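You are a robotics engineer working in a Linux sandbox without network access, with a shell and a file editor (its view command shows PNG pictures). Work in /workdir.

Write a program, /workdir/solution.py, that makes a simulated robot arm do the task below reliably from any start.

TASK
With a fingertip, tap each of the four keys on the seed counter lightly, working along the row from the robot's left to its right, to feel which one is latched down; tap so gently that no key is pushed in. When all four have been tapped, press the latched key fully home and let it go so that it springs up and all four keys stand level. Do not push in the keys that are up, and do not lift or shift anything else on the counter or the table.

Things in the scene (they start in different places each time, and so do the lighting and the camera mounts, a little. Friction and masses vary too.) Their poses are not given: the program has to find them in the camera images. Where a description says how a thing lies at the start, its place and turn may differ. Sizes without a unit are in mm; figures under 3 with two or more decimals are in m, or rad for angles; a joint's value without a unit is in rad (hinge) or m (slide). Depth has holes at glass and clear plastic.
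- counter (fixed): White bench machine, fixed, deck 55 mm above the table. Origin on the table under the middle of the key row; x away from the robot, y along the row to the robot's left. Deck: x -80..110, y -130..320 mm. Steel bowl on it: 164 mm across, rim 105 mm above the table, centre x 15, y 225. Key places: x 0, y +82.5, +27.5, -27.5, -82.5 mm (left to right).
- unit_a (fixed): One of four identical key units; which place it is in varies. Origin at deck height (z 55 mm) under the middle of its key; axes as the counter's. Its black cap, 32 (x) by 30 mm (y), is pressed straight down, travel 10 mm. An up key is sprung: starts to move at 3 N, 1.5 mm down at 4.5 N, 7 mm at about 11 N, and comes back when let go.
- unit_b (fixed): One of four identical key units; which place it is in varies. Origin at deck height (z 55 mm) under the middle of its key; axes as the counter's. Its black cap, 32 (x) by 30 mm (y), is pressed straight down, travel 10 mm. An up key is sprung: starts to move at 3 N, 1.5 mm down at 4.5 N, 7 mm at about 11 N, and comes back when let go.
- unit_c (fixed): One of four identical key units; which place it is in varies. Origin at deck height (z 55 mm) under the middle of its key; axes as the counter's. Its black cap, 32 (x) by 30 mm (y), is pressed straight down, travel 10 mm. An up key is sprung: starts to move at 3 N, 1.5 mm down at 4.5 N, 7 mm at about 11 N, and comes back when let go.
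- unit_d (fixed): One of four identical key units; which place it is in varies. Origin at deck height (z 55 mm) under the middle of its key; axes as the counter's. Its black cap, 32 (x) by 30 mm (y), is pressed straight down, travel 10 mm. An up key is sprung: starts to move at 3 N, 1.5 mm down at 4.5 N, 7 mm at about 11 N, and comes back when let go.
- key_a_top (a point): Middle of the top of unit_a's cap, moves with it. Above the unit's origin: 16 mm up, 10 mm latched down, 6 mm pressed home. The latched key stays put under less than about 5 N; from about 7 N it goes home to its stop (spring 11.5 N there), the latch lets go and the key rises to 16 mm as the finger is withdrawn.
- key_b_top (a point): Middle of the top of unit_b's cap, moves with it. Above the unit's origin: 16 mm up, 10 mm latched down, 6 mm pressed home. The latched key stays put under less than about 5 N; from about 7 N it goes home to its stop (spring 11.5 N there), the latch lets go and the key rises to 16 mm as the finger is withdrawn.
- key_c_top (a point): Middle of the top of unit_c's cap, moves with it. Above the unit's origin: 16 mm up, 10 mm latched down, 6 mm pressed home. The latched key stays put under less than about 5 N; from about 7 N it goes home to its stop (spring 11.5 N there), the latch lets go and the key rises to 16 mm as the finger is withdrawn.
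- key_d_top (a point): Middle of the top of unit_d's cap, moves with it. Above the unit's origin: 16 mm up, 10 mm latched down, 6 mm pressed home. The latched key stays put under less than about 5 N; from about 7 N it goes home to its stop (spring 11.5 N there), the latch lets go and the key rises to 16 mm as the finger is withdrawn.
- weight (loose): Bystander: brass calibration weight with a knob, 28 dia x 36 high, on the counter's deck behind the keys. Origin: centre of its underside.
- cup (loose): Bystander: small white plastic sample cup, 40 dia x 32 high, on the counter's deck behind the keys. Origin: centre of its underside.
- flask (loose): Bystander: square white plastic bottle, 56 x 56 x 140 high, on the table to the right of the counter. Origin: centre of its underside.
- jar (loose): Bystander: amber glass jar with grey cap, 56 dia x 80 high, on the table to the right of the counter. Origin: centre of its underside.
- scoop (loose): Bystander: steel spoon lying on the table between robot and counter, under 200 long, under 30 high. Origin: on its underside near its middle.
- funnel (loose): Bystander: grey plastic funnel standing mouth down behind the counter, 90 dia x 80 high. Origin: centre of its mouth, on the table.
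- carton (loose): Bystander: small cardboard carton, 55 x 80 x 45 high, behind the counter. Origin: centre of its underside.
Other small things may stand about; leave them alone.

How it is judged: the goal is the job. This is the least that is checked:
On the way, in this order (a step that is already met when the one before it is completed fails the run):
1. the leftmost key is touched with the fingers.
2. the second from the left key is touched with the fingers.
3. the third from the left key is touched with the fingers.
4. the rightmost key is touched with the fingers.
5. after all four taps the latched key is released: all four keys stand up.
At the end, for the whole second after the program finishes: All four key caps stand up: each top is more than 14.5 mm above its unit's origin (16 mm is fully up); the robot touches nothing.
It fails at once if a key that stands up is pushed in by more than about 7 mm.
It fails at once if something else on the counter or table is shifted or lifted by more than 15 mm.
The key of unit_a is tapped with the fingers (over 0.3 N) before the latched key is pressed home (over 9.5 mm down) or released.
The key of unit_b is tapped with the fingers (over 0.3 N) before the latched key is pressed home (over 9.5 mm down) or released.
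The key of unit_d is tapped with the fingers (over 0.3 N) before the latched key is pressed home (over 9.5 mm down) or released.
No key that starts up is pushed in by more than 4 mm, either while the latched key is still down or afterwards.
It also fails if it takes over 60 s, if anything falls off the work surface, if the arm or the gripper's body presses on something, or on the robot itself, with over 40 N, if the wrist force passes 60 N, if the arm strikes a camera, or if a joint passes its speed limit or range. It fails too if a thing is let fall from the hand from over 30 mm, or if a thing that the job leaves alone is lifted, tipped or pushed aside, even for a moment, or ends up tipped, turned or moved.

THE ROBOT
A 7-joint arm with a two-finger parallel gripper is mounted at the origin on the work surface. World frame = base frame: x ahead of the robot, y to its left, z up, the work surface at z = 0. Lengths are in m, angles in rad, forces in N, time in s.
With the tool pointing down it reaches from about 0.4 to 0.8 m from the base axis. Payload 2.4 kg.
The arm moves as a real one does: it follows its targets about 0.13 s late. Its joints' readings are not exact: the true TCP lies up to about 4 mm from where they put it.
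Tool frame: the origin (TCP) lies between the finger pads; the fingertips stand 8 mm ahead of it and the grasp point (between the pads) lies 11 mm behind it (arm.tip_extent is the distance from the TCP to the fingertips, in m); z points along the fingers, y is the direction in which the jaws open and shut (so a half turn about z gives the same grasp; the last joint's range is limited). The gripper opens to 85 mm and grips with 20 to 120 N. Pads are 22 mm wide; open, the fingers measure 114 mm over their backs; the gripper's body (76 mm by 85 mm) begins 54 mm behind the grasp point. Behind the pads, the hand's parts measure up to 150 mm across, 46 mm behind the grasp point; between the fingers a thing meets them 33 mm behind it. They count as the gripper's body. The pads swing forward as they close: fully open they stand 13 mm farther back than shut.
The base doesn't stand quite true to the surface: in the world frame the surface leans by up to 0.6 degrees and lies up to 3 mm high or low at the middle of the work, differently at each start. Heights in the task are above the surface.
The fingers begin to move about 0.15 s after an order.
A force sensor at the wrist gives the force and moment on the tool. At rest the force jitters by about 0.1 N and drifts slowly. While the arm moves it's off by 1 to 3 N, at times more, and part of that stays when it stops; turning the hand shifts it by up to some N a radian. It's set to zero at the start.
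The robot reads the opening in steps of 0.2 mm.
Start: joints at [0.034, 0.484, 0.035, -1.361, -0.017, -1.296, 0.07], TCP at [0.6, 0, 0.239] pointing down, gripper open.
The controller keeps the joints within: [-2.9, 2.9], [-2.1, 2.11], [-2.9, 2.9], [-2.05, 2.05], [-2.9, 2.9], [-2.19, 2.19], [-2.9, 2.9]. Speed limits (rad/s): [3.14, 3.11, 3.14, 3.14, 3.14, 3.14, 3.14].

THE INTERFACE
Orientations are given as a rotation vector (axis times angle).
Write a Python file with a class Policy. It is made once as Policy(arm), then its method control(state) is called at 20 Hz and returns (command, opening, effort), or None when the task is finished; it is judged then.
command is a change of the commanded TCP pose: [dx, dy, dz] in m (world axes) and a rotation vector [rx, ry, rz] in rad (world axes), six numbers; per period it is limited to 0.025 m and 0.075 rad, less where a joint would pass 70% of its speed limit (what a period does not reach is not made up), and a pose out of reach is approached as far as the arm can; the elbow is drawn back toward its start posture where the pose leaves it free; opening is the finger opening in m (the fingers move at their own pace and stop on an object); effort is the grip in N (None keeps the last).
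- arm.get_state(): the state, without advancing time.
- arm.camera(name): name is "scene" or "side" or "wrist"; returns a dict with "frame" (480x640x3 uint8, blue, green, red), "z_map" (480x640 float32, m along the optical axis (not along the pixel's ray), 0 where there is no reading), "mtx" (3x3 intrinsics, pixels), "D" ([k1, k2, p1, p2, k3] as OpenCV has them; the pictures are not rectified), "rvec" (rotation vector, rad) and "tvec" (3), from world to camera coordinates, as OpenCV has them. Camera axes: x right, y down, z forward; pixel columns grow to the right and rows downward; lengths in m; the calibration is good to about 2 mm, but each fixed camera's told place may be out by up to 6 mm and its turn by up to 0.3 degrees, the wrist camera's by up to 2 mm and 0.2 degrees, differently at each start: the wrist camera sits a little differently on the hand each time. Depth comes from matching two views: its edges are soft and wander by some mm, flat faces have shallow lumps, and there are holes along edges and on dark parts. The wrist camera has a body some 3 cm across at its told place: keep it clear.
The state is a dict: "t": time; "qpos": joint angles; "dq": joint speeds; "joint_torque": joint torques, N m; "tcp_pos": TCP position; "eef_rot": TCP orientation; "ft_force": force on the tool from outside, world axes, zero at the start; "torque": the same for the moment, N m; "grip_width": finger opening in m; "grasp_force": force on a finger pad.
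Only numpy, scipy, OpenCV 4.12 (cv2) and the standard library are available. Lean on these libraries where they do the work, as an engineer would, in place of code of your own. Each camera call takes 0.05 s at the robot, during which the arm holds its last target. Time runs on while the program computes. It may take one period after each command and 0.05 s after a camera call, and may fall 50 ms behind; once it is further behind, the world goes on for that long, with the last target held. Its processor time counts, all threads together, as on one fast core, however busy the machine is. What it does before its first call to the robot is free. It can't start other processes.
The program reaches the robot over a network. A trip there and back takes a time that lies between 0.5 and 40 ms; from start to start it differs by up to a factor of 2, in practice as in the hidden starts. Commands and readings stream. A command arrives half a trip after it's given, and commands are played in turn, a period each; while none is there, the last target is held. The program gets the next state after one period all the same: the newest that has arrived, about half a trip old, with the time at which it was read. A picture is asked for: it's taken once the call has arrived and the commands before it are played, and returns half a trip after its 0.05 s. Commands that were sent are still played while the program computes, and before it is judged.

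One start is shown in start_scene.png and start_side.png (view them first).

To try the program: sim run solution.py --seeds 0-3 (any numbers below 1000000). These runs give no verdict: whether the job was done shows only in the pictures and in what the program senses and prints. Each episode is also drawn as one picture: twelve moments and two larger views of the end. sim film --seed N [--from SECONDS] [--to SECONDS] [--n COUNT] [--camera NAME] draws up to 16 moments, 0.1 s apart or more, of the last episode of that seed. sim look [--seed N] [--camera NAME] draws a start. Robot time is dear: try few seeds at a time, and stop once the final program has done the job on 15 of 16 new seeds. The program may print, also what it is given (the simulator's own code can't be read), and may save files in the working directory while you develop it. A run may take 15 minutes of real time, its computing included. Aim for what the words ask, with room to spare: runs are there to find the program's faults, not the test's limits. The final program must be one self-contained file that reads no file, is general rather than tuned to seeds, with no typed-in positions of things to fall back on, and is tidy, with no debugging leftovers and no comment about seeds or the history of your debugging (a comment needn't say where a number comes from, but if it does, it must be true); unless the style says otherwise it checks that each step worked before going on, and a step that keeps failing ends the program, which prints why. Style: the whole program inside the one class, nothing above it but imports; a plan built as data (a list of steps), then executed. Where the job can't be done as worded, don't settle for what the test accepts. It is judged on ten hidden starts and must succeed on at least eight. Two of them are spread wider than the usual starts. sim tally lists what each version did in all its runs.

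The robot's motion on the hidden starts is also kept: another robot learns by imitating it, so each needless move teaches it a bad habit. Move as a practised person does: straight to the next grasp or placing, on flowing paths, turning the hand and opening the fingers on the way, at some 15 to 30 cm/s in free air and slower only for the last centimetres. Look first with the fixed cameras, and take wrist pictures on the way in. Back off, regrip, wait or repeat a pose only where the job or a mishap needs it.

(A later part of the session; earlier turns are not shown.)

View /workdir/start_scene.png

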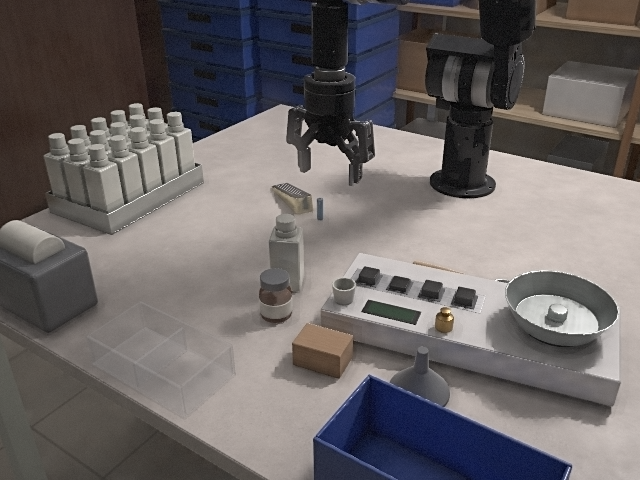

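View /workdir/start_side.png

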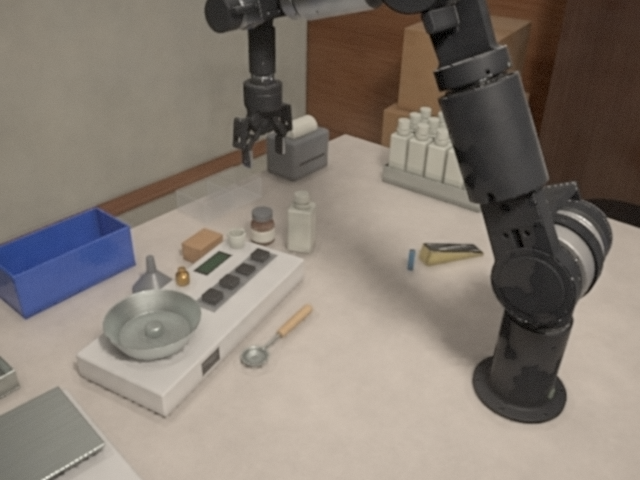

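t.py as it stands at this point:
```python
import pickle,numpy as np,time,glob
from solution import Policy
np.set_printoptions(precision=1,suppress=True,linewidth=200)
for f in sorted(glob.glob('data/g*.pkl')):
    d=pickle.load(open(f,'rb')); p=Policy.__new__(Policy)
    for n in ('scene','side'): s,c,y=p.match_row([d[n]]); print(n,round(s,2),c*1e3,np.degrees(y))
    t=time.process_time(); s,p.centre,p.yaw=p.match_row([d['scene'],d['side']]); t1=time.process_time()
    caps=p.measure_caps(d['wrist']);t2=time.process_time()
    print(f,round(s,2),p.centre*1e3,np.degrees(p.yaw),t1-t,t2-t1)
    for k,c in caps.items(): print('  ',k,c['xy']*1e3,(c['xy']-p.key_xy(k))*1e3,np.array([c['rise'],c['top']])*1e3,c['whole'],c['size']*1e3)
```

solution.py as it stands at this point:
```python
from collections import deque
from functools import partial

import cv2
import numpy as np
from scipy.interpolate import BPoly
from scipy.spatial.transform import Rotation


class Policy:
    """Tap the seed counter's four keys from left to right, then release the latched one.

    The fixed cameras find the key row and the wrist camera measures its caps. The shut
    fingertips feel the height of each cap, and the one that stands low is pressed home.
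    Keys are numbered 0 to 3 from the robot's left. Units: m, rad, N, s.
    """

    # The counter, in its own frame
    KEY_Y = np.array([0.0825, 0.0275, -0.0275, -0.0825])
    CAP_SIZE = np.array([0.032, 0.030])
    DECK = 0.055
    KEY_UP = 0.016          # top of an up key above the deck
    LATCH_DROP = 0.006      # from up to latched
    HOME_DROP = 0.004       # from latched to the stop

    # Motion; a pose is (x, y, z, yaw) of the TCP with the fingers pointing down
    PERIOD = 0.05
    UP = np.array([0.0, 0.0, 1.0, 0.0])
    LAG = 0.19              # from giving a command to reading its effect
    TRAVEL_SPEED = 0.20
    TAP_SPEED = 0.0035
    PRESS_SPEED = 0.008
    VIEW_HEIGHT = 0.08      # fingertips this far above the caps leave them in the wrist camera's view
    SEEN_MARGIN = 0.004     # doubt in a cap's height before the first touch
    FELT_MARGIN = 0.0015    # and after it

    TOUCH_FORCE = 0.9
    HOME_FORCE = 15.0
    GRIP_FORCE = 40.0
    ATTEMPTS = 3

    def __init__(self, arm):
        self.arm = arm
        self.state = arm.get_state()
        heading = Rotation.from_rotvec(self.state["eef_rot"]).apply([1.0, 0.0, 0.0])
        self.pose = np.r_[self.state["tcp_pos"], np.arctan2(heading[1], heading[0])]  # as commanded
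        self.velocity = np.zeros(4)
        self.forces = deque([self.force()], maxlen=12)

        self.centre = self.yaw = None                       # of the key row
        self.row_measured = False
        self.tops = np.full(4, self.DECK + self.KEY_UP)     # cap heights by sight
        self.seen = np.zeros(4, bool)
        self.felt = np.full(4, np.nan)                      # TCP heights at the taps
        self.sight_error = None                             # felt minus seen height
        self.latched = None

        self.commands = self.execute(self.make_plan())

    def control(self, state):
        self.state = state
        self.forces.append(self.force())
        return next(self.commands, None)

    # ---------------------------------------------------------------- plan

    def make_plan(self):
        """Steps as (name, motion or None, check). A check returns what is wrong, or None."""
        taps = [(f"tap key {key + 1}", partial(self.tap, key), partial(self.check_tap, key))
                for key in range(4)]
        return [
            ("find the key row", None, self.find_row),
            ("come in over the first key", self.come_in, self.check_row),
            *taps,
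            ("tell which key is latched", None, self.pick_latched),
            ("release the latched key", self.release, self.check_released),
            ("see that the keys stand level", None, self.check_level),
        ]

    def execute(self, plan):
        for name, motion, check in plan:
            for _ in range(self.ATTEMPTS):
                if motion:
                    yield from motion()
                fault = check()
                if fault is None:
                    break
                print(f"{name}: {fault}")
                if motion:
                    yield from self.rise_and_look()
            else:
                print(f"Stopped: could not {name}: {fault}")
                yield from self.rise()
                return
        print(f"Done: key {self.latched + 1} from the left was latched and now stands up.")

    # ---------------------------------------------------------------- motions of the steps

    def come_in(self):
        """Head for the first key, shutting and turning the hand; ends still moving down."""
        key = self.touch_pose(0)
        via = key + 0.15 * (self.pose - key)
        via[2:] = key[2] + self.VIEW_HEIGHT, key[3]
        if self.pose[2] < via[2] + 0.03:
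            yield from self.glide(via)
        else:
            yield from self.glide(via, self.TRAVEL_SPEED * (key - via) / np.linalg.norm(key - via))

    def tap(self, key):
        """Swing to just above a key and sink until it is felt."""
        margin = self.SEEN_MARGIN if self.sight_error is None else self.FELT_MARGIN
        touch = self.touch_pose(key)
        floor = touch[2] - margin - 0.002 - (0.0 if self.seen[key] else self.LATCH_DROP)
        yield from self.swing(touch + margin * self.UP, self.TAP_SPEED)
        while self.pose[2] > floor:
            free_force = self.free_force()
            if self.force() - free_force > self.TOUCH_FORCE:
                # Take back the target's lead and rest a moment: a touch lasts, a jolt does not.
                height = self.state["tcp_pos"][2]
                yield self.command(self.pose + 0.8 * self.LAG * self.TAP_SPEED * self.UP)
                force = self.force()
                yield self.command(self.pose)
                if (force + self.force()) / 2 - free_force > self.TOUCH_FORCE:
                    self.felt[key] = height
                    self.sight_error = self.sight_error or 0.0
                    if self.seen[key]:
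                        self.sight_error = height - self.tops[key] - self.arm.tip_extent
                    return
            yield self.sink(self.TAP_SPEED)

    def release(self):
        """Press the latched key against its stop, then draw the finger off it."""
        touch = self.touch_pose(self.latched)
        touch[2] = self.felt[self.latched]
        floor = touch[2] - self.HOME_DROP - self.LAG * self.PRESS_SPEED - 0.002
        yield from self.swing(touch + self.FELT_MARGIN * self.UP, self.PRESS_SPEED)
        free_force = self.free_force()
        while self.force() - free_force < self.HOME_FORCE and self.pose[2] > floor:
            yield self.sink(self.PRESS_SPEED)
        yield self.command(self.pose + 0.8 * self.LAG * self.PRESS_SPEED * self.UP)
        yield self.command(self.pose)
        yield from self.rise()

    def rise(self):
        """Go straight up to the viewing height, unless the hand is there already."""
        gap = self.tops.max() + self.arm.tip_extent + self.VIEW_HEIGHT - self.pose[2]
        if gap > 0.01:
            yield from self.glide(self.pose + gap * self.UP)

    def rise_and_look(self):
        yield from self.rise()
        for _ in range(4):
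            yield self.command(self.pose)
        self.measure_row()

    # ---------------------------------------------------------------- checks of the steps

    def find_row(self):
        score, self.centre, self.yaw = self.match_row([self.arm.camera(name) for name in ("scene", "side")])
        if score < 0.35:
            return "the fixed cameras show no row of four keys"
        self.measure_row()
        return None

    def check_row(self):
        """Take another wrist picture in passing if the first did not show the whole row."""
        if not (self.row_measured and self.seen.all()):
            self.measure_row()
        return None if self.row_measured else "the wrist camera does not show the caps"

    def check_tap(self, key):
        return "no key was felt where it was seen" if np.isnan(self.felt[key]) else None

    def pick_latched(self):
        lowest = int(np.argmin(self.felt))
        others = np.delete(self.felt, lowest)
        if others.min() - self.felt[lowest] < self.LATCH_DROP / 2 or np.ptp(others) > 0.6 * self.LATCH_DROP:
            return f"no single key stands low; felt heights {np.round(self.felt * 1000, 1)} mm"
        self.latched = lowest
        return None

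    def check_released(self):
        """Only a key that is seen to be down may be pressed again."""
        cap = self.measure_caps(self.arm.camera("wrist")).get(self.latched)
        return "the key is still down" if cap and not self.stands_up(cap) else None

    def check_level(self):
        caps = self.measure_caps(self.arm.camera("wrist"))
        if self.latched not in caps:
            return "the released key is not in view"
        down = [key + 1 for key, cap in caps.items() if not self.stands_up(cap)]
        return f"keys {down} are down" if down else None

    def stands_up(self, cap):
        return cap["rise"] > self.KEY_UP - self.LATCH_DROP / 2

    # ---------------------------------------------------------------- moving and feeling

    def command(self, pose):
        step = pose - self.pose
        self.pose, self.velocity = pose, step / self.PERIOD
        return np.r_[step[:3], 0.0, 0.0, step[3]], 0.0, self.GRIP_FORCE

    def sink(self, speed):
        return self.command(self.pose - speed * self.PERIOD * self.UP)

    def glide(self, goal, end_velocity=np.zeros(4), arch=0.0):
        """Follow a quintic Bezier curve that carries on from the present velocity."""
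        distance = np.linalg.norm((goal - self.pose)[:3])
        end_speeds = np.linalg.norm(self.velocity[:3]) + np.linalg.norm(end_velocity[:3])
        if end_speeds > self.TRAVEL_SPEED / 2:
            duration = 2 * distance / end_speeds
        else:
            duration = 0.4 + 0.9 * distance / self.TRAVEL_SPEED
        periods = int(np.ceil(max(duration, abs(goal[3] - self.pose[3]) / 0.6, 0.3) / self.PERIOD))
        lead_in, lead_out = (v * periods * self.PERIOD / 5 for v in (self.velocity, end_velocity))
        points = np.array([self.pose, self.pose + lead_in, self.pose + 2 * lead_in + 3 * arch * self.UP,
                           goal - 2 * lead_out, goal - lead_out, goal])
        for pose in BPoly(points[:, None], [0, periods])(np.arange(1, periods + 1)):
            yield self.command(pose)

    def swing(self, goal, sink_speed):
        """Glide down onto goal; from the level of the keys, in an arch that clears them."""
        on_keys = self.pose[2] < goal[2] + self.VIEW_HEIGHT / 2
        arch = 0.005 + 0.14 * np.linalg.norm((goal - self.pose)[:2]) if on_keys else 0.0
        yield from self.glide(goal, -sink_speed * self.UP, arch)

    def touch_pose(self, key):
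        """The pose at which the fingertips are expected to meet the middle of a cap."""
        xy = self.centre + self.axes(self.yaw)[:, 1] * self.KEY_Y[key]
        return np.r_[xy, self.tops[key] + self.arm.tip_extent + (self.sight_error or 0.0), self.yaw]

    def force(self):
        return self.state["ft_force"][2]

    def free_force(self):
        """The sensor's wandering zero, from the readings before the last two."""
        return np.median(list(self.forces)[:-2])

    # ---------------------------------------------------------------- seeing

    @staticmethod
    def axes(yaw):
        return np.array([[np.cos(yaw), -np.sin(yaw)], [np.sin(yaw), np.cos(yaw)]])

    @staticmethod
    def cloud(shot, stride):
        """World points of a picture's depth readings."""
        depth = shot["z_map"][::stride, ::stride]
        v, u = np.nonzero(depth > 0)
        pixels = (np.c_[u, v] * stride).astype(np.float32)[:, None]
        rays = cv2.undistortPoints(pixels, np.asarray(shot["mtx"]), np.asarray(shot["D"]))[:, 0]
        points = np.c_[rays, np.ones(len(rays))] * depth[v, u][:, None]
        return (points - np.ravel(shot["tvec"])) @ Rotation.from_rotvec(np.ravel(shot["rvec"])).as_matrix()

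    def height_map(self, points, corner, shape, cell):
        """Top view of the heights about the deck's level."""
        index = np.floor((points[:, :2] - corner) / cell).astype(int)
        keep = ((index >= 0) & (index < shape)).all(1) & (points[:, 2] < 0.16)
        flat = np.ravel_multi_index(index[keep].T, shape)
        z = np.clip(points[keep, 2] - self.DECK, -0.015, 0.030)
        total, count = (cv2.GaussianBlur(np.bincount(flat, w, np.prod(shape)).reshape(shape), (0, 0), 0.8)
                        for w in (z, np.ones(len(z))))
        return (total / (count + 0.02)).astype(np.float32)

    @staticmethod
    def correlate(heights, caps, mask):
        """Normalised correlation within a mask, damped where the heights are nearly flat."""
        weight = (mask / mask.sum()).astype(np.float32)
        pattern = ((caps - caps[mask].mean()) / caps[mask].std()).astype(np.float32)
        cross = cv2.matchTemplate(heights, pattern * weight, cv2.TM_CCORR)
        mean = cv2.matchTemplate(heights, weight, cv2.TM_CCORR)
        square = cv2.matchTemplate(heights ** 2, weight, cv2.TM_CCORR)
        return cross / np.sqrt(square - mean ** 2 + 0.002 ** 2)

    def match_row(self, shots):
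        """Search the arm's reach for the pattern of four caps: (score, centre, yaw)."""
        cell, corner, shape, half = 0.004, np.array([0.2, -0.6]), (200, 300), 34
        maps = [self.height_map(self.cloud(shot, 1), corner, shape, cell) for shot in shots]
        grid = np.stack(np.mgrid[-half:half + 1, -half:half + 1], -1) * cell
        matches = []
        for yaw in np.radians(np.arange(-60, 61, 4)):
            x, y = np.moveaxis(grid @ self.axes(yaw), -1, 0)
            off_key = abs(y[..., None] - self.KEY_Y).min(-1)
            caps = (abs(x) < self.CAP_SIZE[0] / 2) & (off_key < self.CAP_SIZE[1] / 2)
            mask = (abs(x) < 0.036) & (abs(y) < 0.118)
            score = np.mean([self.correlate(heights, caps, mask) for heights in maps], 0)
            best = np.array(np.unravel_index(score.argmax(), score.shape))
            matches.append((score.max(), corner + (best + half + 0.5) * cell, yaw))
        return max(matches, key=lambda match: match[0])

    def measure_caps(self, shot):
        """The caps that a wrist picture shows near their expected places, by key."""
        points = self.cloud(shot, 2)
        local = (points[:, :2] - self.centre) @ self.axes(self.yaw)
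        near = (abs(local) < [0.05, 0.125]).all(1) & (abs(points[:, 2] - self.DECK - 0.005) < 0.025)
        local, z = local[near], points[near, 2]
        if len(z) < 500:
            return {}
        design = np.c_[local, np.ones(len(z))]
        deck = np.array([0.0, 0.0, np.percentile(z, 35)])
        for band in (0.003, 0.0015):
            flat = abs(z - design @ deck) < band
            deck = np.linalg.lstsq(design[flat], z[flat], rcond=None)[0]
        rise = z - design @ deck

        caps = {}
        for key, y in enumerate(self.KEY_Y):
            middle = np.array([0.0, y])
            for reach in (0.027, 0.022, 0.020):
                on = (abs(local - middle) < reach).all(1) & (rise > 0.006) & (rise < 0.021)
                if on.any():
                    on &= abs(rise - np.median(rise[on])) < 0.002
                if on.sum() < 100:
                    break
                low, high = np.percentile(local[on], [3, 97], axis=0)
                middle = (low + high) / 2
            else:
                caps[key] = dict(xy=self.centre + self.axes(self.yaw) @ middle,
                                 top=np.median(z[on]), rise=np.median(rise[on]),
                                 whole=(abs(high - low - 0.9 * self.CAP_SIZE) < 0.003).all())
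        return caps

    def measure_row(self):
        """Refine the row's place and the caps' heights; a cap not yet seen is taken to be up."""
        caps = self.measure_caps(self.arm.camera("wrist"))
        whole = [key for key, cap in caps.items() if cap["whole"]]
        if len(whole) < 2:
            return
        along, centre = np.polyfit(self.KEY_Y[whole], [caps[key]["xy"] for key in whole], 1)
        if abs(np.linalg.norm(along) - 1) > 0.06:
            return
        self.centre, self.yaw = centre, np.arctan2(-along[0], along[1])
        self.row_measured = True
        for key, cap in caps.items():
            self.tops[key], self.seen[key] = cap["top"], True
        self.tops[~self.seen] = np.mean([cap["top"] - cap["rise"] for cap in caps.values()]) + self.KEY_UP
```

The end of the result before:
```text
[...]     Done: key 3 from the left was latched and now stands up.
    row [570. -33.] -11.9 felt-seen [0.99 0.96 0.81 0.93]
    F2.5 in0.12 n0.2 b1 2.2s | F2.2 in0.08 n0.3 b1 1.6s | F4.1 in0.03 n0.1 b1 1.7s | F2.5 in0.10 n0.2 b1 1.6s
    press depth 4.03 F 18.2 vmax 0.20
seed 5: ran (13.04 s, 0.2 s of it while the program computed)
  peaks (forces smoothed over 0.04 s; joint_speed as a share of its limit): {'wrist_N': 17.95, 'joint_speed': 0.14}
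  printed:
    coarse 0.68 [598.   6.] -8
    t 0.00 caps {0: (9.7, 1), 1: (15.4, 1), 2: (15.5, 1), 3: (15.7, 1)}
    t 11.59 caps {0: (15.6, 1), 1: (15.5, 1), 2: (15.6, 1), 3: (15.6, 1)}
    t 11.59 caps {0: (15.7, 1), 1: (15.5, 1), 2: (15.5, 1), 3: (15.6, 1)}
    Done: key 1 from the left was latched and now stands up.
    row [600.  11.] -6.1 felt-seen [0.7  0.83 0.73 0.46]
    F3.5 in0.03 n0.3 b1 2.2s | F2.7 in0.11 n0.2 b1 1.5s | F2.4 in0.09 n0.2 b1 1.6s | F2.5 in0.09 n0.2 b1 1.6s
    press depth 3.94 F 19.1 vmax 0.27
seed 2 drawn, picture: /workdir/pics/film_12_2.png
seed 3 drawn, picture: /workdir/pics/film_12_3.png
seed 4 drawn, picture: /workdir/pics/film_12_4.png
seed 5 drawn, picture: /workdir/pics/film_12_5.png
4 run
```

```bash
cd /workdir; cat > show.py <<'E'
import pickle,numpy as np,sys
N,L,_,_=pickle.load(open(sys.argv[1],'rb'))
a,b=map(float,sys.argv[2:4])
for n,r in zip(N,L):
  if a<=r[0]<=b: print('%5.2f %-10s cmd %6.2f | err %5.1f %5.1f z %6.2f e %5.2f| F %5.2f %5.2f %5.2f'%(r[0],n[:10],r[3]*1e3,*(r[5:7]-r[1:3])*1e3,r[7]*1e3,(r[7]-r[3])*1e3,*r[8:11]))
E
ls data; python3 show.py data/r_527_-86.pkl 0 12
```

```text
e0.pkl
e1.pkl
g0.pkl
g1.pkl
g2.pkl
g3.pkl
g4.pkl
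g5.pkl
r_527_-86.pkl
r_551_14.pkl
r_570_-33.pkl
r_600_11.pkl
 0.00 come in ov cmd 239.22 | err   0.0   0.0 z 239.22 e -0.00| F  0.00  0.00  0.00
 0.45 come in ov cmd 239.23 | err   0.4   0.0 z 239.25 e  0.02| F -0.12  0.02 -0.03
 0.50 come in ov cmd 239.23 | err   1.1   0.1 z 239.25 e  0.03| F -0.09 -0.04 -0.04
 0.55 come in ov cmd 239.18 | err   2.4   0.1 z 239.28 e  0.11| F  0.12  0.05  0.07
 0.60 come in ov cmd 239.02 | err   4.3   0.2 z 239.45 e  0.43| F -0.16  0.08 -0.25
 0.65 come in ov cmd 238.70 | err   6.9   0.4 z 239.88 e  1.18| F  0.06 -0.06  0.04
 0.70 come in ov cmd 238.12 | err   9.6   0.5 z 240.10 e  1.98| F  0.45 -0.10  0.05
 0.75 come in ov cmd 237.21 | err  12.0   0.6 z 239.90 e  2.69| F  0.46 -0.01 -0.23
 0.80 come in ov cmd 235.87 | err  13.9   0.6 z 239.44 e  3.56| F  0.20  0.16 -0.89
 0.85 come in ov cmd 234.02 | err  15.6   0.6 z 238.82 e  4.79| F  0.28  0.93 -0.67
 0.90 come in ov cmd 231.58 | err  17.0   0.6 z 238.05 e  6.48| F  0.50  0.52 -0.72
 0.95 come in ov cmd 228.46 | err  18.0   0.6 z 237.04 e  8.58| F  0.41  0.02 -0.34
 1.00 come in ov cmd 224.60 | err  18.6   0.7 z 235.65 e 11.05| F  0.15  0.19 -0.39
 1.05 come in ov cmd 219.94 | err  18.7   0.7 z 233.79 e 13.85| F  0.09  0.23 -1.03
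 1.10 come in ov cmd 214.47 | err  18.3   0.7 z 231.36 e 16.89| F  0.43  0.10 -0.38
 1.15 come in ov cmd 208.16 | err  17.5   0.7 z 228.25 e 20.09| F -0.16  0.12 -0.20
 1.20 come in ov cmd 201.04 | err  16.3   0.7 z 224.40 e 23.36| F -0.29 -0.33 -0.30
 1.25 come in ov cmd 193.14 | err  14.8   0.6 z 219.74 e 26.60| F -0.41 -0.34  0.56
 1.30 come in ov cmd 184.54 | err  13.0   0.5 z 214.26 e 29.72| F -0.06 -0.35  0.06
 1.35 come in ov cmd 175.35 | err  11.1   0.4 z 207.95 e 32.59| F -0.42 -0.71  1.19
 1.40 come in ov cmd 165.74 | err   9.3   0.3 z 200.83 e 35.10| F  0.10 -0.45 -0.39
 1.45 come in ov cmd 155.88 | err   7.8   0.2 z 193.43 e 37.55| F  0.71 -0.45  0.33
 1.50 tap key 1  cmd 146.07 | err   6.9   0.2 z 185.33 e 39.26| F -0.83 -0.06 -0.66
 1.55 tap key 1  cmd 136.52 | err   6.3   0.1 z 176.42 e 39.90| F  0.10 -1.21 -0.22
 1.60 tap key 1  cmd 127.44 | err   6.0   0.1 z 166.89 e 39.45| F -0.54 -0.89  1.32
 1.65 tap key 1  cmd 119.01 | err   5.7   0.1 z 157.06 e 38.05| F -0.91 -0.02  0.25
 1.70 tap key 1  cmd 111.35 | err   5.3   0.1 z 147.23 e 35.88| F  0.41 -0.02  0.89
 1.75 tap key 1  cmd 104.55 | err   4.8   0.1 z 137.67 e 33.12| F  0.46 -0.75  0.39
 1.80 tap key 1  cmd  98.65 | err   4.3   0.1 z 128.62 e 29.97| F  0.18 -0.67 -0.54
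 1.85 tap key 1  cmd  93.67 | err   3.7   0.1 z 120.23 e 26.55| F -0.10 -1.24 -0.28
 1.90 tap key 1  cmd  89.60 | err   3.2   0.0 z 112.62 e 23.02| F -0.02 -0.71 -1.53
 1.95 tap key 1  cmd  86.40 | err   2.6  -0.0 z 105.87 e 19.48| F  0.37 -1.46 -0.48
 2.00 tap key 1  cmd  83.98 | err   2.1  -0.0 z 100.01 e 16.03| F -0.35  0.09  0.01
 2.05 tap key 1  cmd  82.26 | err   1.6  -0.0 z  94.97 e 12.71| F -0.84 -0.09 -0.66
 2.10 tap key 1  cmd  81.12 | err   1.3  -0.1 z  90.77 e  9.65| F -0.84 -0.29 -0.42
 2.15 tap key 1  cmd  80.44 | err   0.9  -0.1 z  87.41 e  6.97| F -0.51 -0.19 -0.12
 2.20 tap key 1  cmd  80.08 | err   0.6  -0.1 z  84.86 e  4.78| F -0.25  0.19 -0.72
 2.25 tap key 1  cmd  79.88 | err   0.4  -0.1 z  83.04 e  3.16| F -0.05  0.20 -0.29
 2.30 tap key 1  cmd  79.70 | err   0.3  -0.1 z  81.83 e  2.13| F  0.07 -0.22 -0.27
 2.35 tap key 1  cmd  79.53 | err   0.2  -0.1 z  81.10 e  1.57| F -0.08  0.06 -0.32
 2.40 tap key 1  cmd  79.35 | err   0.3  -0.1 z  80.68 e  1.33| F -0.24 -0.31  0.07
 2.45 tap key 1  cmd  79.18 | err   0.3  -0.1 z  80.43 e  1.25| F -0.12 -0.33 -0.33
 2.50 tap key 1  cmd  79.00 | err   0.3  -0.1 z  80.21 e  1.21| F -0.09 -0.40 -0.40
 2.55 tap key 1  cmd  78.83 | err   0.3  -0.0 z  79.99 e  1.16| F -0.19 -0.27 -0.14
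 2.60 tap key 1  cmd  78.65 | err   0.3  -0.0 z  79.75 e  1.09| F -0.07 -0.12 -0.47
 2.65 tap key 1  cmd  78.48 | err   0.2  -0.0 z  79.50 e  1.02| F -0.02 -0.02 -0.46
 2.70 tap key 1  cmd  78.30 | err   0.2  -0.1 z  79.25 e  0.94| F -0.25 -0.11 -0.63
 2.75 tap key 1  cmd  78.13 | err   0.1  -0.1 z  79.01 e  0.89| F -0.20 -0.17 -0.42
 2.80 tap key 1  cmd  77.95 | err   0.1  -0.1 z  78.79 e  0.84| F -0.11 -0.42 -0.41
 2.85 tap key 1  cmd  77.78 | err   0.1  -0.1 z  78.58 e  0.80| F  0.08 -0.28 -0.17
 2.90 tap key 1  cmd  77.60 | err   0.1  -0.1 z  78.38 e  0.78| F -0.06 -0.30 -0.26
 2.95 tap key 1  cmd  77.43 | err   0.1  -0.1 z  78.19 e  0.76| F -0.14 -0.25 -0.35
 3.00 tap key 1  cmd  77.25 | err   0.0  -0.1 z  78.00 e  0.75| F -0.12 -0.30 -0.30
 3.05 tap key 1  cmd  77.08 | err   0.0  -0.1 z  77.81 e  0.74| F -0.01 -0.30 -0.28
 3.10 tap key 1  cmd  76.90 | err   0.0  -0.1 z  77.63 e  0.73| F -0.17 -0.34 -0.30
 3.15 tap key 1  cmd  76.73 | err   0.0  -0.1 z  77.45 e  0.73| F  0.02 -0.24 -0.23
 3.20 tap key 1  cmd  76.55 | err   0.0  -0.1 z  77.27 e  0.72| F  0.10 -0.26 -0.23
 3.25 tap key 1  cmd  76.38 | err   0.0  -0.1 z  77.10 e  0.72| F  0.12 -0.36 -0.31
 3.30 tap key 1  cmd  76.20 | err   0.0  -0.1 z  76.92 e  0.72| F  0.07 -0.38 -0.28
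 3.35 tap key 1  cmd  76.03 | err   0.0  -0.1 z  76.74 e  0.72| F -0.11 -0.36 -0.32
 3.40 tap key 1  cmd  75.85 | err   0.0  -0.1 z  76.57 e  0.72| F -0.15 -0.38 -0.36
 3.45 tap key 1  cmd  75.68 | err   0.0  -0.1 z  76.39 e  0.71| F -0.26 -0.36 -0.24
 3.50 tap key 1  cmd  75.50 | err   0.0  -0.1 z  76.22 e  0.71| F -0.11 -0.39 -0.24
 3.55 tap key 1  cmd  75.33 | err   0.0  -0.1 z  76.04 e  0.71| F -0.19 -0.16 -0.06
 3.60 tap key 1  cmd  75.15 | err   0.0  -0.1 z  75.87 e  0.71| F -0.25 -0.20 -0.19
 3.65 tap key 1  cmd  74.98 | err   0.0  -0.1 z  75.69 e  0.72| F -0.13 -0.39 -0.21
 3.70 tap key 1  cmd  74.80 | err   0.0  -0.1 z  75.52 e  0.72| F -0.25 -0.29 -0.36
 3.75 tap key 1  cmd  74.63 | err   0.0  -0.1 z  75.34 e  0.71| F -0.29 -0.02 -0.29
 3.80 tap key 1  cmd  74.45 | err   0.0  -0.1 z  75.17 e  0.71| F -0.13 -0.04 -0.28
 3.85 tap key 1  cmd  74.99 | err   0.0  -0.1 z  75.03 e  0.04| F -0.66 -0.04  1.83
 3.90 tap key 1  cmd  74.99 | err   0.0  -0.1 z  74.94 e -0.05| F -0.68  0.09  2.15
 3.95 tap key 2  cmd  76.77 | err   0.0   0.2 z  74.86 e -1.91| F -0.51  0.11  2.06
 4.00 tap key 2  cmd  80.51 | err  -0.0   1.5 z  74.87 e -5.64| F -0.32  0.17  2.25
 4.05 tap key 2  cmd  84.41 | err  -0.2   4.6 z  74.89 e -9.53| F -0.13  0.22  2.22
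 4.10 tap key 2  cmd  87.34 | err  -0.5   9.4 z  75.03 e -12.31| F  1.95  0.84  1.55
 4.15 tap key 2  cmd  88.76 | err  -2.0  15.6 z  76.19 e -12.57| F -0.11  0.21 -1.29
 4.20 tap key 2  cmd  88.57 | err  -2.9  21.8 z  78.93 e -9.65| F  0.62  0.85 -0.81
 4.25 tap key 2  cmd  87.04 | err  -2.5  26.7 z  82.60 e -4.44| F  0.09  0.30 -0.30
 4.30 tap key 2  cmd  84.63 | err  -1.6  29.3 z  85.95 e  1.32| F  0.47  0.55  0.41
 4.35 tap key 2  cmd  81.91 | err  -0.9  29.1 z  87.93 e  6.01| F -0.00 -0.33  0.01
 4.40 tap key 2  cmd  79.45 | err  -0.4  26.3 z  88.44 e  8.99| F  0.68  0.06  0.73
 4.45 tap key 2  cmd  77.66 | err  -0.6  21.2 z  87.55 e  9.89| F -0.91 -0.12  1.01
 4.50 tap key 2  cmd  76.70 | err  -0.6  14.9 z  85.34 e  8.63| F -0.38 -0.13 -0.09
 4.55 tap key 2  cmd  76.39 | err  -0.6   8.7 z  82.49 e  6.10| F -0.05  0.19 -0.04
 4.60 tap key 2  cmd  76.22 | err  -0.8   3.8 z  79.74 e  3.52| F -0.07 -0.37 -0.18
 4.65 tap key 2  cmd  76.04 | err  -0.9   0.9 z  77.65 e  1.60| F -0.20 -0.31 -0.49
 4.70 tap key 2  cmd  75.87 | err  -0.9  -0.5 z  76.45 e  0.58| F -0.12 -0.30 -0.26
 4.75 tap key 2  cmd  75.69 | err  -0.8  -0.9 z  76.00 e  0.31| F -0.14 -0.12 -0.46
 4.80 tap key 2  cmd  75.52 | err  -0.5  -0.8 z  75.96 e  0.44| F -0.27  0.22 -0.49
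 4.85 tap key 2  cmd  75.34 | err  -0.3  -0.8 z  75.97 e  0.63| F -0.33  0.44 -0.38
 4.90 tap key 2  cmd  75.17 | err  -0.2  -0.9 z  75.97 e  0.81| F -0.47  0.19 -0.25
 4.95 tap key 2  cmd  74.99 | err  -0.0  -0.9 z  75.97 e  0.98| F -0.55  0.14 -0.25
 5.00 tap key 2  cmd  74.82 | err   0.1  -0.9 z  75.90 e  1.08| F -0.44  0.12 -0.45
 5.05 tap key 2  cmd  74.64 | err   0.1  -0.9 z  75.74 e  1.10| F -0.19  0.01 -0.45
 5.10 tap key 2  cmd  74.47 | err   0.2  -0.8 z  75.55 e  1.08| F -0.11 -0.13 -0.28
 5.15 tap key 2  cmd  74.29 | err   0.3  -0.7 z  75.35 e  1.06| F -0.07  0.02 -0.34
 5.20 tap key 2  cmd  74.12 | err   0.3  -0.6 z  75.17 e  1.05| F -0.16  0.02 -0.45
 5.25 tap key 2  cmd  73.94 | err   0.4  -0.5 z  74.99 e  1.05| F -0.09  0.01 -0.39
 5.30 tap key 2  cmd  74.47 | err   0.4  -0.5 z  74.86 e  0.39| F -0.64 -0.16  1.70
 5.35 tap key 2  cmd  74.47 | err   0.4  -0.5 z  74.77 e  0.30| F -0.80 -0.31  1.92
 5.40 tap key 3  cmd  76.26 | err   0.4  -0.3 z  74.69 e -1.56| F -0.95 -0.48  2.05
 5.45 tap key 3  cmd  80.01 | err   0.4   1.1 z  74.69 e -5.32| F -0.96 -0.64  2.12
 5.50 tap key 3  cmd  83.93 | err   0.2   4.1 z  74.70 e -9.24| F -1.06 -0.75  1.96
 5.55 tap key 3  cmd  86.90 | err  -0.0   9.0 z  74.84 e -12.06| F  1.53 -1.13  1.17
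 5.60 tap key 3  cmd  88.37 | err  -1.3  15.7 z  75.99 e -12.37| F -0.03  0.55 -0.99
 5.65 tap key 3  cmd  88.24 | err  -2.2  22.2 z  78.72 e -9.52| F -0.03  0.84 -0.29
 5.70 tap key 3  cmd  86.77 | err  -1.9  27.2 z  82.36 e -4.41| F -0.58  1.56  0.40
 5.75 tap key 3  cmd  84.42 | err  -1.0  30.0 z  85.66 e  1.25| F  0.33  1.01  0.65
 5.80 tap key 3  cmd  81.75 | err  -0.2  30.1 z  87.64 e  5.89| F -0.09  0.52 -0.49
 5.85 tap key 3  cmd  79.32 | err   0.3  27.2 z  88.36 e  9.04| F -0.36  0.09  0.32
 5.90 tap key 3  cmd  77.55 | err   0.2  22.0 z  87.45 e  9.90| F -1.03  0.37  0.11
 5.95 tap key 3  cmd  76.61 | err  -0.2  15.5 z  85.18 e  8.57| F  0.20 -0.34  0.01
 6.00 tap key 3  cmd  76.30 | err  -0.5   9.1 z  82.27 e  5.97| F -1.01 -0.60 -0.81
 6.05 tap key 3  cmd  76.13 | err  -0.7   4.1 z  79.48 e  3.36| F -0.47 -1.04  0.03
 6.10 tap key 3  cmd  75.95 | err  -1.0   1.0 z  77.40 e  1.45| F  0.11 -0.91 -0.62
 6.15 tap key 3  cmd  75.78 | err  -1.1  -0.6 z  76.24 e  0.47| F -0.31 -0.48 -0.59
 6.20 tap key 3  cmd  75.60 | err  -1.0  -1.0 z  75.84 e  0.24| F -0.13 -0.34 -0.21
 6.25 tap key 3  cmd  75.43 | err  -0.7  -1.0 z  75.83 e  0.41| F -0.13  0.14  0.14
 6.30 tap key 3  cmd  75.25 | err  -0.6  -1.1 z  75.83 e  0.58| F -0.04 -0.13  0.08
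 6.35 tap key 3  cmd  75.08 | err  -0.4  -1.1 z  75.83 e  0.75| F -0.06  0.17 -0.25
 6.40 tap key 3  cmd  74.90 | err  -0.3  -1.1 z  75.82 e  0.92| F  0.05  0.09 -0.26
 6.45 tap key 3  cmd  74.73 | err  -0.1  -0.9 z  75.79 e  1.07| F -0.07 -0.08  0.00
 6.50 tap key 3  cmd  74.55 | err   0.1  -0.6 z  75.75 e  1.20| F -0.17  0.07  0.05
 6.55 tap key 3  cmd  74.38 | err   0.3  -0.4 z  75.63 e  1.26| F -0.23  0.09 -0.08
 6.60 tap key 3  cmd  74.20 | err   0.4  -0.2 z  75.45 e  1.25| F -0.08  0.12  0.31
 6.65 tap key 3  cmd  74.03 | err   0.6  -0.0 z  75.24 e  1.22| F -0.03  0.33 -0.02
 6.70 tap key 3  cmd  73.85 | err   0.6   0.1 z  75.04 e  1.19| F -0.21  0.21  0.10
 6.75 tap key 3  cmd  73.68 | err   0.7   0.2 z  74.85 e  1.18| F  0.01  0.23  0.09
 6.80 tap key 3  cmd  74.21 | err   0.8   0.3 z  74.70 e  0.49| F -0.71 -0.30  1.51
 6.85 tap key 3  cmd  74.21 | err   0.8   0.2 z  74.63 e  0.42| F -0.93  0.20  2.15
 6.90 tap key 4  cmd  75.97 | err   0.8   0.5 z  74.53 e -1.44| F -0.71 -0.05  2.17
 6.95 tap key 4  cmd  79.58 | err   0.7   1.8 z  74.47 e -5.11| F -0.37 -0.08  2.30
 7.00 tap key 4  cmd  83.18 | err   0.6   4.9 z  74.45 e -8.73| F -0.15 -0.28  2.44
 7.05 tap key 4  cmd  85.63 | err   0.3   9.8 z  74.59 e -11.05| F  1.91  0.59  1.83
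 7.10 tap key 4  cmd  86.41 | err  -1.3  16.0 z  75.55 e -10.86| F  0.32  0.45 -1.03
 7.15 tap key 4  cmd  85.50 | err  -2.6  22.0 z  77.93 e -7.56| F  0.23  0.84 -1.71
 7.20 tap key 4  cmd  83.19 | err  -2.5  26.4 z  81.21 e -1.98| F -0.18  0.43 -0.46
 7.25 tap key 4  cmd  80.05 | err  -1.5  28.8 z  84.09 e  4.04| F  0.06  0.68  0.22
 7.30 tap key 4  cmd  76.70 | err  -0.6  28.5 z  85.82 e  9.12| F  0.14  0.22  0.02
 7.35 tap key 4  cmd  73.75 | err  -0.0  25.6 z  85.84 e 12.09| F -0.05  0.19  0.67
 7.40 tap key 4  cmd  71.66 | err  -0.3  20.7 z  83.94 e 12.28| F -0.39  0.01 -0.31
 7.45 tap key 4  cmd  70.58 | err  -0.7  14.4 z  80.67 e 10.10| F -0.28 -0.21  0.14
 7.50 tap key 4  cmd  70.25 | err  -0.9   8.3 z  76.94 e  6.70| F  0.92 -0.72 -0.31
 7.55 tap key 4  cmd  70.07 | err  -1.2   3.6 z  73.59 e  3.52| F  0.21 -1.06 -1.31
 7.60 tap key 4  cmd  69.90 | err  -1.3   0.8 z  71.19 e  1.29| F -0.24 -0.90 -0.50
 7.65 tap key 4  cmd  69.72 | err  -1.3  -0.4 z  69.91 e  0.19| F -0.22 -0.58 -0.52
 7.70 tap key 4  cmd  69.55 | err  -1.0  -0.6 z  69.53 e -0.02| F -0.08 -0.24 -0.31
 7.75 tap key 4  cmd  69.37 | err  -0.7  -0.3 z  69.52 e  0.14| F -0.07  0.13 -0.26
 7.80 tap key 4  cmd  69.20 | err  -0.4  -0.2 z  69.50 e  0.30| F -0.18 -0.31 -0.25
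 7.85 tap key 4  cmd  69.02 | err  -0.2  -0.2 z  69.48 e  0.46| F -0.14 -0.26 -0.28
 7.90 tap key 4  cmd  68.85 | err  -0.0  -0.1 z  69.47 e  0.63| F -0.26 -0.14 -0.14
 7.95 tap key 4  cmd  68.67 | err   0.1  -0.1 z  69.47 e  0.79| F -0.16 -0.02 -0.21
 8.00 tap key 4  cmd  68.50 | err   0.3  -0.0 z  69.45 e  0.96| F -0.23 -0.02 -0.33
 8.05 tap key 4  cmd  68.32 | err   0.5   0.0 z  69.44 e  1.12| F -0.05 -0.17 -0.20
 8.10 tap key 4  cmd  68.15 | err   0.6   0.1 z  69.43 e  1.29| F -0.10 -0.13 -0.32
 8.15 tap key 4  cmd  67.97 | err   0.8   0.1 z  69.42 e  1.45| F -0.19 -0.18 -0.31
 8.20 tap key 4  cmd  67.80 | err   0.9   0.2 z  69.35 e  1.55| F -0.31 -0.29 -0.44
 8.25 tap key 4  cmd  67.62 | err   1.1   0.3 z  69.17 e  1.55| F -0.25 -0.07 -0.49
 8.30 tap key 4  cmd  67.45 | err   1.1   0.3 z  68.96 e  1.51| F -0.28 -0.09 -0.10
 8.35 tap key 4  cmd  67.27 | err   1.1   0.2 z  68.68 e  1.41| F  0.07 -0.26 -0.26
 8.40 tap key 4  cmd  67.80 | err   1.1   0.2 z  68.48 e  0.68| F  0.03  0.30  4.01
 8.45 tap key 4  cmd  67.80 | err   1.1   0.2 z  68.44 e  0.64| F -0.08  0.71  4.28
 8.50 release th cmd  69.14 | err   1.1   0.2 z  68.36 e -0.78| F  0.23  0.80  4.28
 8.55 release th cmd  71.56 | err   1.1   0.2 z  68.30 e -3.26| F  0.80  0.82  4.20
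 8.60 release th cmd  73.46 | err   1.0   0.2 z  68.27 e -5.19| F  0.99  1.11  4.26
 8.65 release th cmd  74.21 | err   1.0   0.2 z  68.30 e -5.92| F  1.88  1.22  3.98
 8.70 release th cmd  73.82 | err   0.3   0.3 z  68.80 e -5.02| F -0.67  0.29 -1.24
 8.75 release th cmd  72.70 | err  -1.0   0.3 z  69.95 e -2.75| F -0.46  0.28 -0.88
 8.80 release th cmd  71.43 | err  -1.4   0.2 z  71.23 e -0.21| F -0.44  0.04 -0.33
 8.85 release th cmd  70.49 | err  -1.3   0.0 z  72.08 e  1.59| F -0.21 -0.04 -0.29
 8.90 release th cmd  69.98 | err  -1.3  -0.1 z  72.23 e  2.25| F  0.02 -0.16 -0.67
 8.95 release th cmd  69.58 | err  -1.2  -0.2 z  72.22 e  2.64| F -0.16 -0.08 -0.22
 9.00 release th cmd  69.18 | err  -0.7  -0.3 z  71.91 e  2.73| F  0.36 -0.34 -0.44
 9.05 release th cmd  68.78 | err  -0.2  -0.2 z  71.35 e  2.58| F -0.00  0.25 -0.68
 9.10 release th cmd  68.38 | err   0.0  -0.2 z  70.76 e  2.39| F  0.18  0.09 -0.49
 9.15 release th cmd  67.98 | err   0.2  -0.2 z  70.24 e  2.26| F -0.03 -0.23 -0.34
 9.20 release th cmd  67.58 | err   0.4  -0.2 z  69.78 e  2.20| F -0.26 -0.14 -0.35
 9.25 release th cmd  67.18 | err   0.5  -0.3 z  69.37 e  2.19| F -0.41 -0.12 -0.12
 9.30 release th cmd  66.78 | err   0.7  -0.3 z  68.96 e  2.18| F -0.36 -0.21  0.05
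 9.35 release th cmd  66.38 | err   0.6  -0.3 z  68.50 e  2.12| F -0.26  0.10  2.87
 9.40 release th cmd  65.98 | err   0.7  -0.3 z  68.26 e  2.28| F -0.84  0.32  4.40
 9.45 release th cmd  65.58 | err   0.7  -0.3 z  67.99 e  2.41| F -0.97  0.22  4.82
 9.50 release th cmd  65.18 | err   0.7  -0.3 z  67.59 e  2.41| F -0.43  0.05  5.37
 9.55 release th cmd  64.78 | err   0.7  -0.3 z  67.15 e  2.38| F -0.46  0.19  5.57
 9.60 release th cmd  64.38 | err   0.7  -0.3 z  66.76 e  2.38| F -0.56  0.29  5.77
 9.65 release th cmd  63.98 | err   0.7  -0.2 z  66.37 e  2.40| F -0.58  0.34  5.70
 9.70 release th cmd  63.58 | err   0.7  -0.2 z  65.99 e  2.42| F -0.69  0.33  5.95
 9.75 release th cmd  63.18 | err   0.7  -0.2 z  65.61 e  2.43| F -0.31  0.40  6.14
 9.80 release th cmd  62.78 | err   0.7  -0.2 z  65.21 e  2.43| F -0.55  0.44  5.73
 9.85 release th cmd  62.38 | err   0.7  -0.2 z  64.76 e  2.38| F -0.16  0.06  4.04
 9.90 release th cmd  61.98 | err   0.7  -0.3 z  64.58 e  2.61| F -2.83  2.08 18.03
 9.95 release th cmd  61.58 | err   0.7  -0.3 z  64.56 e  2.99| F -2.59  2.42 17.86
10.00 release th cmd  61.18 | err   0.7  -0.3 z  64.54 e  3.36| F -2.76  2.50 17.79
10.05 release th cmd  60.78 | err   0.7  -0.3 z  64.45 e  3.67| F -3.59  2.19 18.72
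10.10 release th cmd  61.99 | err   0.8  -0.3 z  64.32 e  2.32| F -4.12  2.71 21.42
10.15 release th cmd  61.99 | err   0.8  -0.3 z  64.22 e  2.22| F -4.95  3.27 24.88
10.20 release th cmd  62.17 | err   0.8  -0.3 z  64.18 e  2.01| F -5.36  3.39 26.50
10.25 release th cmd  63.27 | err   0.8  -0.3 z  64.18 e  0.91| F -5.44  3.42 26.52
10.30 release th cmd  65.88 | err   0.8  -0.3 z  64.17 e -1.71| F -5.51  3.33 26.75
10.35 release th cmd  70.31 | err   0.8  -0.3 z  64.17 e -6.14| F -5.60  3.68 26.71
10.40 release th cmd  76.58 | err   0.8  -0.3 z  64.34 e -12.24| F -3.57  2.63 20.35
10.45 release th cmd  84.50 | err   0.7  -0.2 z  65.04 e -19.46| F -0.74  0.88 13.25
10.50 release th cmd  93.72 | err   0.6  -0.2 z  66.98 e -26.74| F  1.56 -0.29  9.57
10.55 release th cmd 103.77 | err   0.6  -0.2 z  70.85 e -32.92| F  3.48 -0.83  4.61
10.60 release th cmd 114.10 | err  -0.2   0.0 z  76.40 e -37.70| F  0.11 -0.76 -1.46
10.65 release th cmd 124.15 | err  -1.8   0.6 z  83.45 e -40.70| F -1.50 -0.13 -2.54
10.70 release th cmd 133.37 | err  -2.1   0.7 z  92.15 e -41.22| F  0.15 -0.08 -1.36
10.75 release th cmd 141.29 | err  -1.8   0.6 z 102.04 e -39.25| F  0.36  0.65 -1.63
10.80 release th cmd 147.56 | err  -1.4   0.5 z 112.36 e -35.20| F -0.69  0.18 -0.51
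10.85 release th cmd 151.99 | err  -1.0   0.4 z 122.40 e -29.59| F  0.68  0.70 -0.77
10.90 release th cmd 154.61 | err  -0.7   0.3 z 131.56 e -23.05| F -0.61 -0.46 -0.13
10.95 release th cmd 155.70 | err  -0.5   0.2 z 139.39 e -16.31| F  0.16  0.08 -0.29
11.00 release th cmd 155.88 | err  -0.4   0.1 z 145.65 e -10.23| F  0.61 -0.45 -0.05
11.05 release th cmd 155.88 | err  -0.3  -0.0 z 150.19 e -5.69| F -0.38 -0.07  0.45
```

```bash
cd /workdir; python3 - <<'E'
s=open('solution.py').read()
def rep(a,b):
    global s
    assert s.count(a)==1,a
    s=s.replace(a,b)
rep("TAP_SPEED = 0.0035\n","TAP_SPEED = 0.003\n    LIFT_SPEED = 0.025\n")
rep("SEEN_MARGIN = 0.004 ","SEEN_MARGIN = 0.0035")
rep("        self.forces = deque([self.force()], maxlen=12)\n","        self.forces = deque([self.force()], maxlen=12)\n        self.force_zero = 0.0\n")
a=s.index("            free_force = self.free_force()\n            if self.force()"); b=s.index("    def release(")
s=s[:a]+'''            self.force_zero = np.median(list(self.forces)[:-2])
            if self.force() - self.force_zero < self.TOUCH_FORCE:
                yield self.sink(self.TAP_SPEED)
                continue
            # Lift at once. The arm lags, so a true touch lasts two more readings; a jolt does not.
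            height = self.state["tcp_pos"][2]
            for _ in range(2):
                yield self.sink(-self.LIFT_SPEED)
            if np.mean(list(self.forces)[-2:]) - self.force_zero > self.TOUCH_FORCE:
                self.felt[key] = height
                if self.seen[key]:
                    self.sight_error = height - self.tops[key] - self.arm.tip_extent
                return

'''+s[b:]
rep('''        free_force = self.free_force()
        while self.force() - free_force <''','''        while self.force() - self.force_zero <''')
rep('''        yield self.command(self.pose + 0.8 * self.LAG * self.PRESS_SPEED * self.UP)
        yield self.command(self.pose)
''','''        yield self.sink(-self.LIFT_SPEED)
''')
a=s.index("    def free_force("); b=s.index("    # ---------------------------------------------------------------- seeing")
s=s[:a]+s[b:]
a=s.index("        end_speeds ="); b=s.index("        lead_in, lead_out")
s=s[:a]+'''        duration = max(0.45 + 0.85 * distance / self.TRAVEL_SPEED, abs(goal[3] - self.pose[3]) / self.TURN_SPEED)
        periods = int(np.ceil(duration / self.PERIOD))
'''+s[b:]
rep("    TRAVEL_SPEED = 0.20\n","    TRAVEL_SPEED = 0.20\n    TURN_SPEED = 0.6\n")
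rep("key + 0.15 *","key + 0.2 *")
rep("arch = 0.005 + 0.14 *","arch = 0.003 + 0.14 *")
rep('''                middle = (low + high) / 2
''','''                if (high - low).min() < 0.010:
                    break
                middle = (low + high) / 2
''')
open('solution.py','w').write(s)
E
cat solution.py log_tail.py > logged.py; sim run logged.py --seeds 6-9
cat > t.py <<'E'
import pickle,numpy as np,glob,cv2
from solution import Policy
for f in sorted(glob.glob('data/r_*.pkl')):
    N,L,fx,sh=pickle.load(open(f,'rb')); p=Policy.__new__(Policy)
    s,c,y=p.match_row(fx); p.centre,p.yaw=c,y
    # runner-up away from the best place
    cell, corner, shape, half = 0.004, np.array([0.2, -0.6]), (200, 300), 34
    maps=[p.height_map(p.cloud(x,1),corner,shape,cell) for x in fx]; grid=np.stack(np.mgrid[-half:half+1,-half:half+1],-1)*cell; ru=(0,)
    for yaw in np.radians(np.arange(-60,61,4)):
        X,Y=np.moveaxis(grid@p.axes(yaw),-1,0); caps=(abs(X)<.016)&(abs(Y[...,None]-p.KEY_Y).min(-1)<.015); m=(abs(X)<.036)&(abs(Y)<.118)
        S=np.mean([p.correlate(h,caps,m) for h in maps],0); G=corner+(np.stack(np.indices(S.shape),-1)+half+.5)*cell
        S[np.linalg.norm(G-c,axis=-1)<.025]=0
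        if S.max()>ru[0]: ru=(S.max(),np.round((G.reshape(-1,2)[S.argmax()]-c)*1e3))
    P=np.vstack([p.cloud(x,1) for x in fx+sh[:1]]); P=P[(P[:,2]>.11)&(P[:,2]<.15)]; l=(P[:,:2]-c)@p.axes(y); l=l[(abs(l[:,0])<.08)&(l[:,1]<-.13)]
    print(f,'%.2f'%s,'runner-up',ru,'tall thing at y',np.sort(l[:,1])[-20].round(3) if len(l)>20 else None)
E
python3 t.py
```

```text
seed 6: ran (13.17 s, 0.19 s of it while the program computed)
  peaks (forces smoothed over 0.04 s; joint_speed as a share of its limit): {'wrist_N': 18.57, 'joint_speed': 0.14}
  printed:
    coarse 0.69 [542. -58.] -4
    t 0.00 caps {0: (15.6, 1), 1: (15.6, 1), 2: (9.7, 1), 3: (15.5, 1)}
    t 11.73 caps {0: (15.5, 1), 1: (15.6, 1), 2: (15.7, 1), 3: (15.5, 1)}
    t 11.73 caps {0: (15.6, 1), 1: (15.7, 1), 2: (15.7, 1), 3: (15.5, 1)}
    Done: key 3 from the left was latched and now stands up.
    row [547. -57.] -3.4 felt-seen [-1.07 -1.13 -1.23 -1.15]
    F2.1 in0.08 n0.1 b2 2.8s | F2.7 in0.05 n0.4 b2 1.7s | F3.6 in0.03 n0.1 b2 1.7s | F2.3 in0.12 n0.1 b2 1.7s
    press depth 4.02 F 19.3 vmax 0.20
seed 7: ran (12.22 s, 0.17 s of it while the program computed)
  peaks (forces smoothed over 0.04 s; joint_speed as a share of its limit): {'wrist_N': 18.18, 'joint_speed': 0.17}
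  printed:
    coarse 0.66 [582. 122.] -8
    t 0.00 caps {0: (15.5, 0), 1: (15.5, 1), 2: (15.4, 1), 3: (9.7, 1)}
    t 10.78 caps {1: (15.5, 1), 2: (15.6, 1), 3: (15.7, 1)}
    t 10.78 caps {1: (15.5, 1), 2: (15.6, 1), 3: (15.7, 1)}
    Done: key 4 from the left was latched and now stands up.
    row [587. 120.] -8.0 felt-seen [ 0.09  0.01 -0.01 -0.22]
    F2.1 in0.03 n0.3 b2 2.2s | F2.3 in0.04 n0.2 b2 1.5s | F2.3 in0.04 n0.3 b2 1.5s | F2.6 in0.04 n0.3 b2 1.6s
    press depth 4.04 F 18.2 vmax 0.21
seed 8: ran (13.22 s, 0.17 s of it while the program computed)
  peaks (forces smoothed over 0.04 s; joint_speed as a share of its limit): {'wrist_N': 19.19, 'joint_speed': 0.14}
  printed:
    coarse 0.65 [434. 138.] 8
    t 0.00 caps {2: (15.5, 1), 3: (9.7, 1)}
    t 1.87 caps {0: (15.5, 1), 1: (15.4, 0), 2: (15.6, 1), 3: (9.7, 1)}
    t 11.78 caps {1: (15.5, 1), 2: (15.6, 1), 3: (15.6, 1)}
    t 11.78 caps {1: (15.4, 1), 2: (15.6, 1), 3: (15.7, 1)}
    Done: key 4 from the left was latched and now stands up.
    row [438. 146.] 8.2 felt-seen [-0.54 -0.6  -0.87 -1.07]
    F2.5 in0.06 n0.2 b2 2.6s | F2.6 in0.14 n0.2 b2 1.6s | F2.6 in0.09 n0.4 b2 1.7s | F4.4 in0.05 n0.2 b2 1.7s
    press depth 4.06 F 19.3 vmax 0.24
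seed 9: ran (13.17 s, 0.17 s of it while the program computed)
  peaks (forces smoothed over 0.04 s; joint_speed as a share of its limit): {'wrist_N': 18.59, 'joint_speed': 0.15}
  printed:
    coarse 0.56 [510.  18.] 8
    t 0.00 caps {0: (15.5, 1), 1: (15.5, 1), 2: (9.9, 1), 3: (15.7, 1)}
    t 11.72 caps {0: (15.5, 1), 1: (15.6, 1), 2: (15.7, 1), 3: (15.7, 1)}
    t 11.72 caps {0: (15.6, 1), 1: (15.5, 1), 2: (15.7, 1), 3: (15.7, 1)}
    Done: key 3 from the left was latched and now stands up.
    row [515.  16.] 7.7 felt-seen [1.55 1.29 0.75 0.6 ]
    F2.1 in0.05 n0.1 b2 2.0s | F2.3 in0.09 n0.1 b2 1.9s | F3.7 in0.03 n0.2 b2 2.0s | F2.4 in0.08 n0.2 b2 1.9s
    press depth 4.02 F 18.5 vmax 0.20
seed 6 drawn, picture: /workdir/pics/film_16_6.png
seed 7 drawn, picture: /workdir/pics/film_16_7.png
seed 8 drawn, picture: /workdir/pics/film_16_8.png
seed 9 drawn, picture: /workdir/pics/film_16_9.png
4 run
data/r_438_146.pkl 0.65 runner-up (np.float32(0.39054394), array([  8., -52.])) tall thing at y -0.239
data/r_515_16.pkl 0.56 runner-up (np.float32(0.36631817), array([  8., -52.])) tall thing at y -0.245
data/r_527_-86.pkl 0.65 runner-up (np.float32(0.3845622), array([ 80., -16.])) tall thing at y -0.236
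data/r_547_-57.pkl 0.69 runner-up (np.float32(0.41757324), array([ 80., -28.])) tall thing at y -0.23
data/r_551_14.pkl 0.55 runner-up (np.float32(0.3112461), array([ 72., -32.])) tall thing at y -0.23
data/r_570_-33.pkl 0.67 runner-up (np.float32(0.3707265), array([ 72., -32.])) tall thing at y -0.234
data/r_587_120.pkl 0.66 runner-up (np.float32(0.38109094), array([ 76., -24.])) tall thing at y -0.218
data/r_600_11.pkl 0.68 runner-up (np.float32(0.37417716), array([ 72., -24.])) tall thing at y -0.238
```

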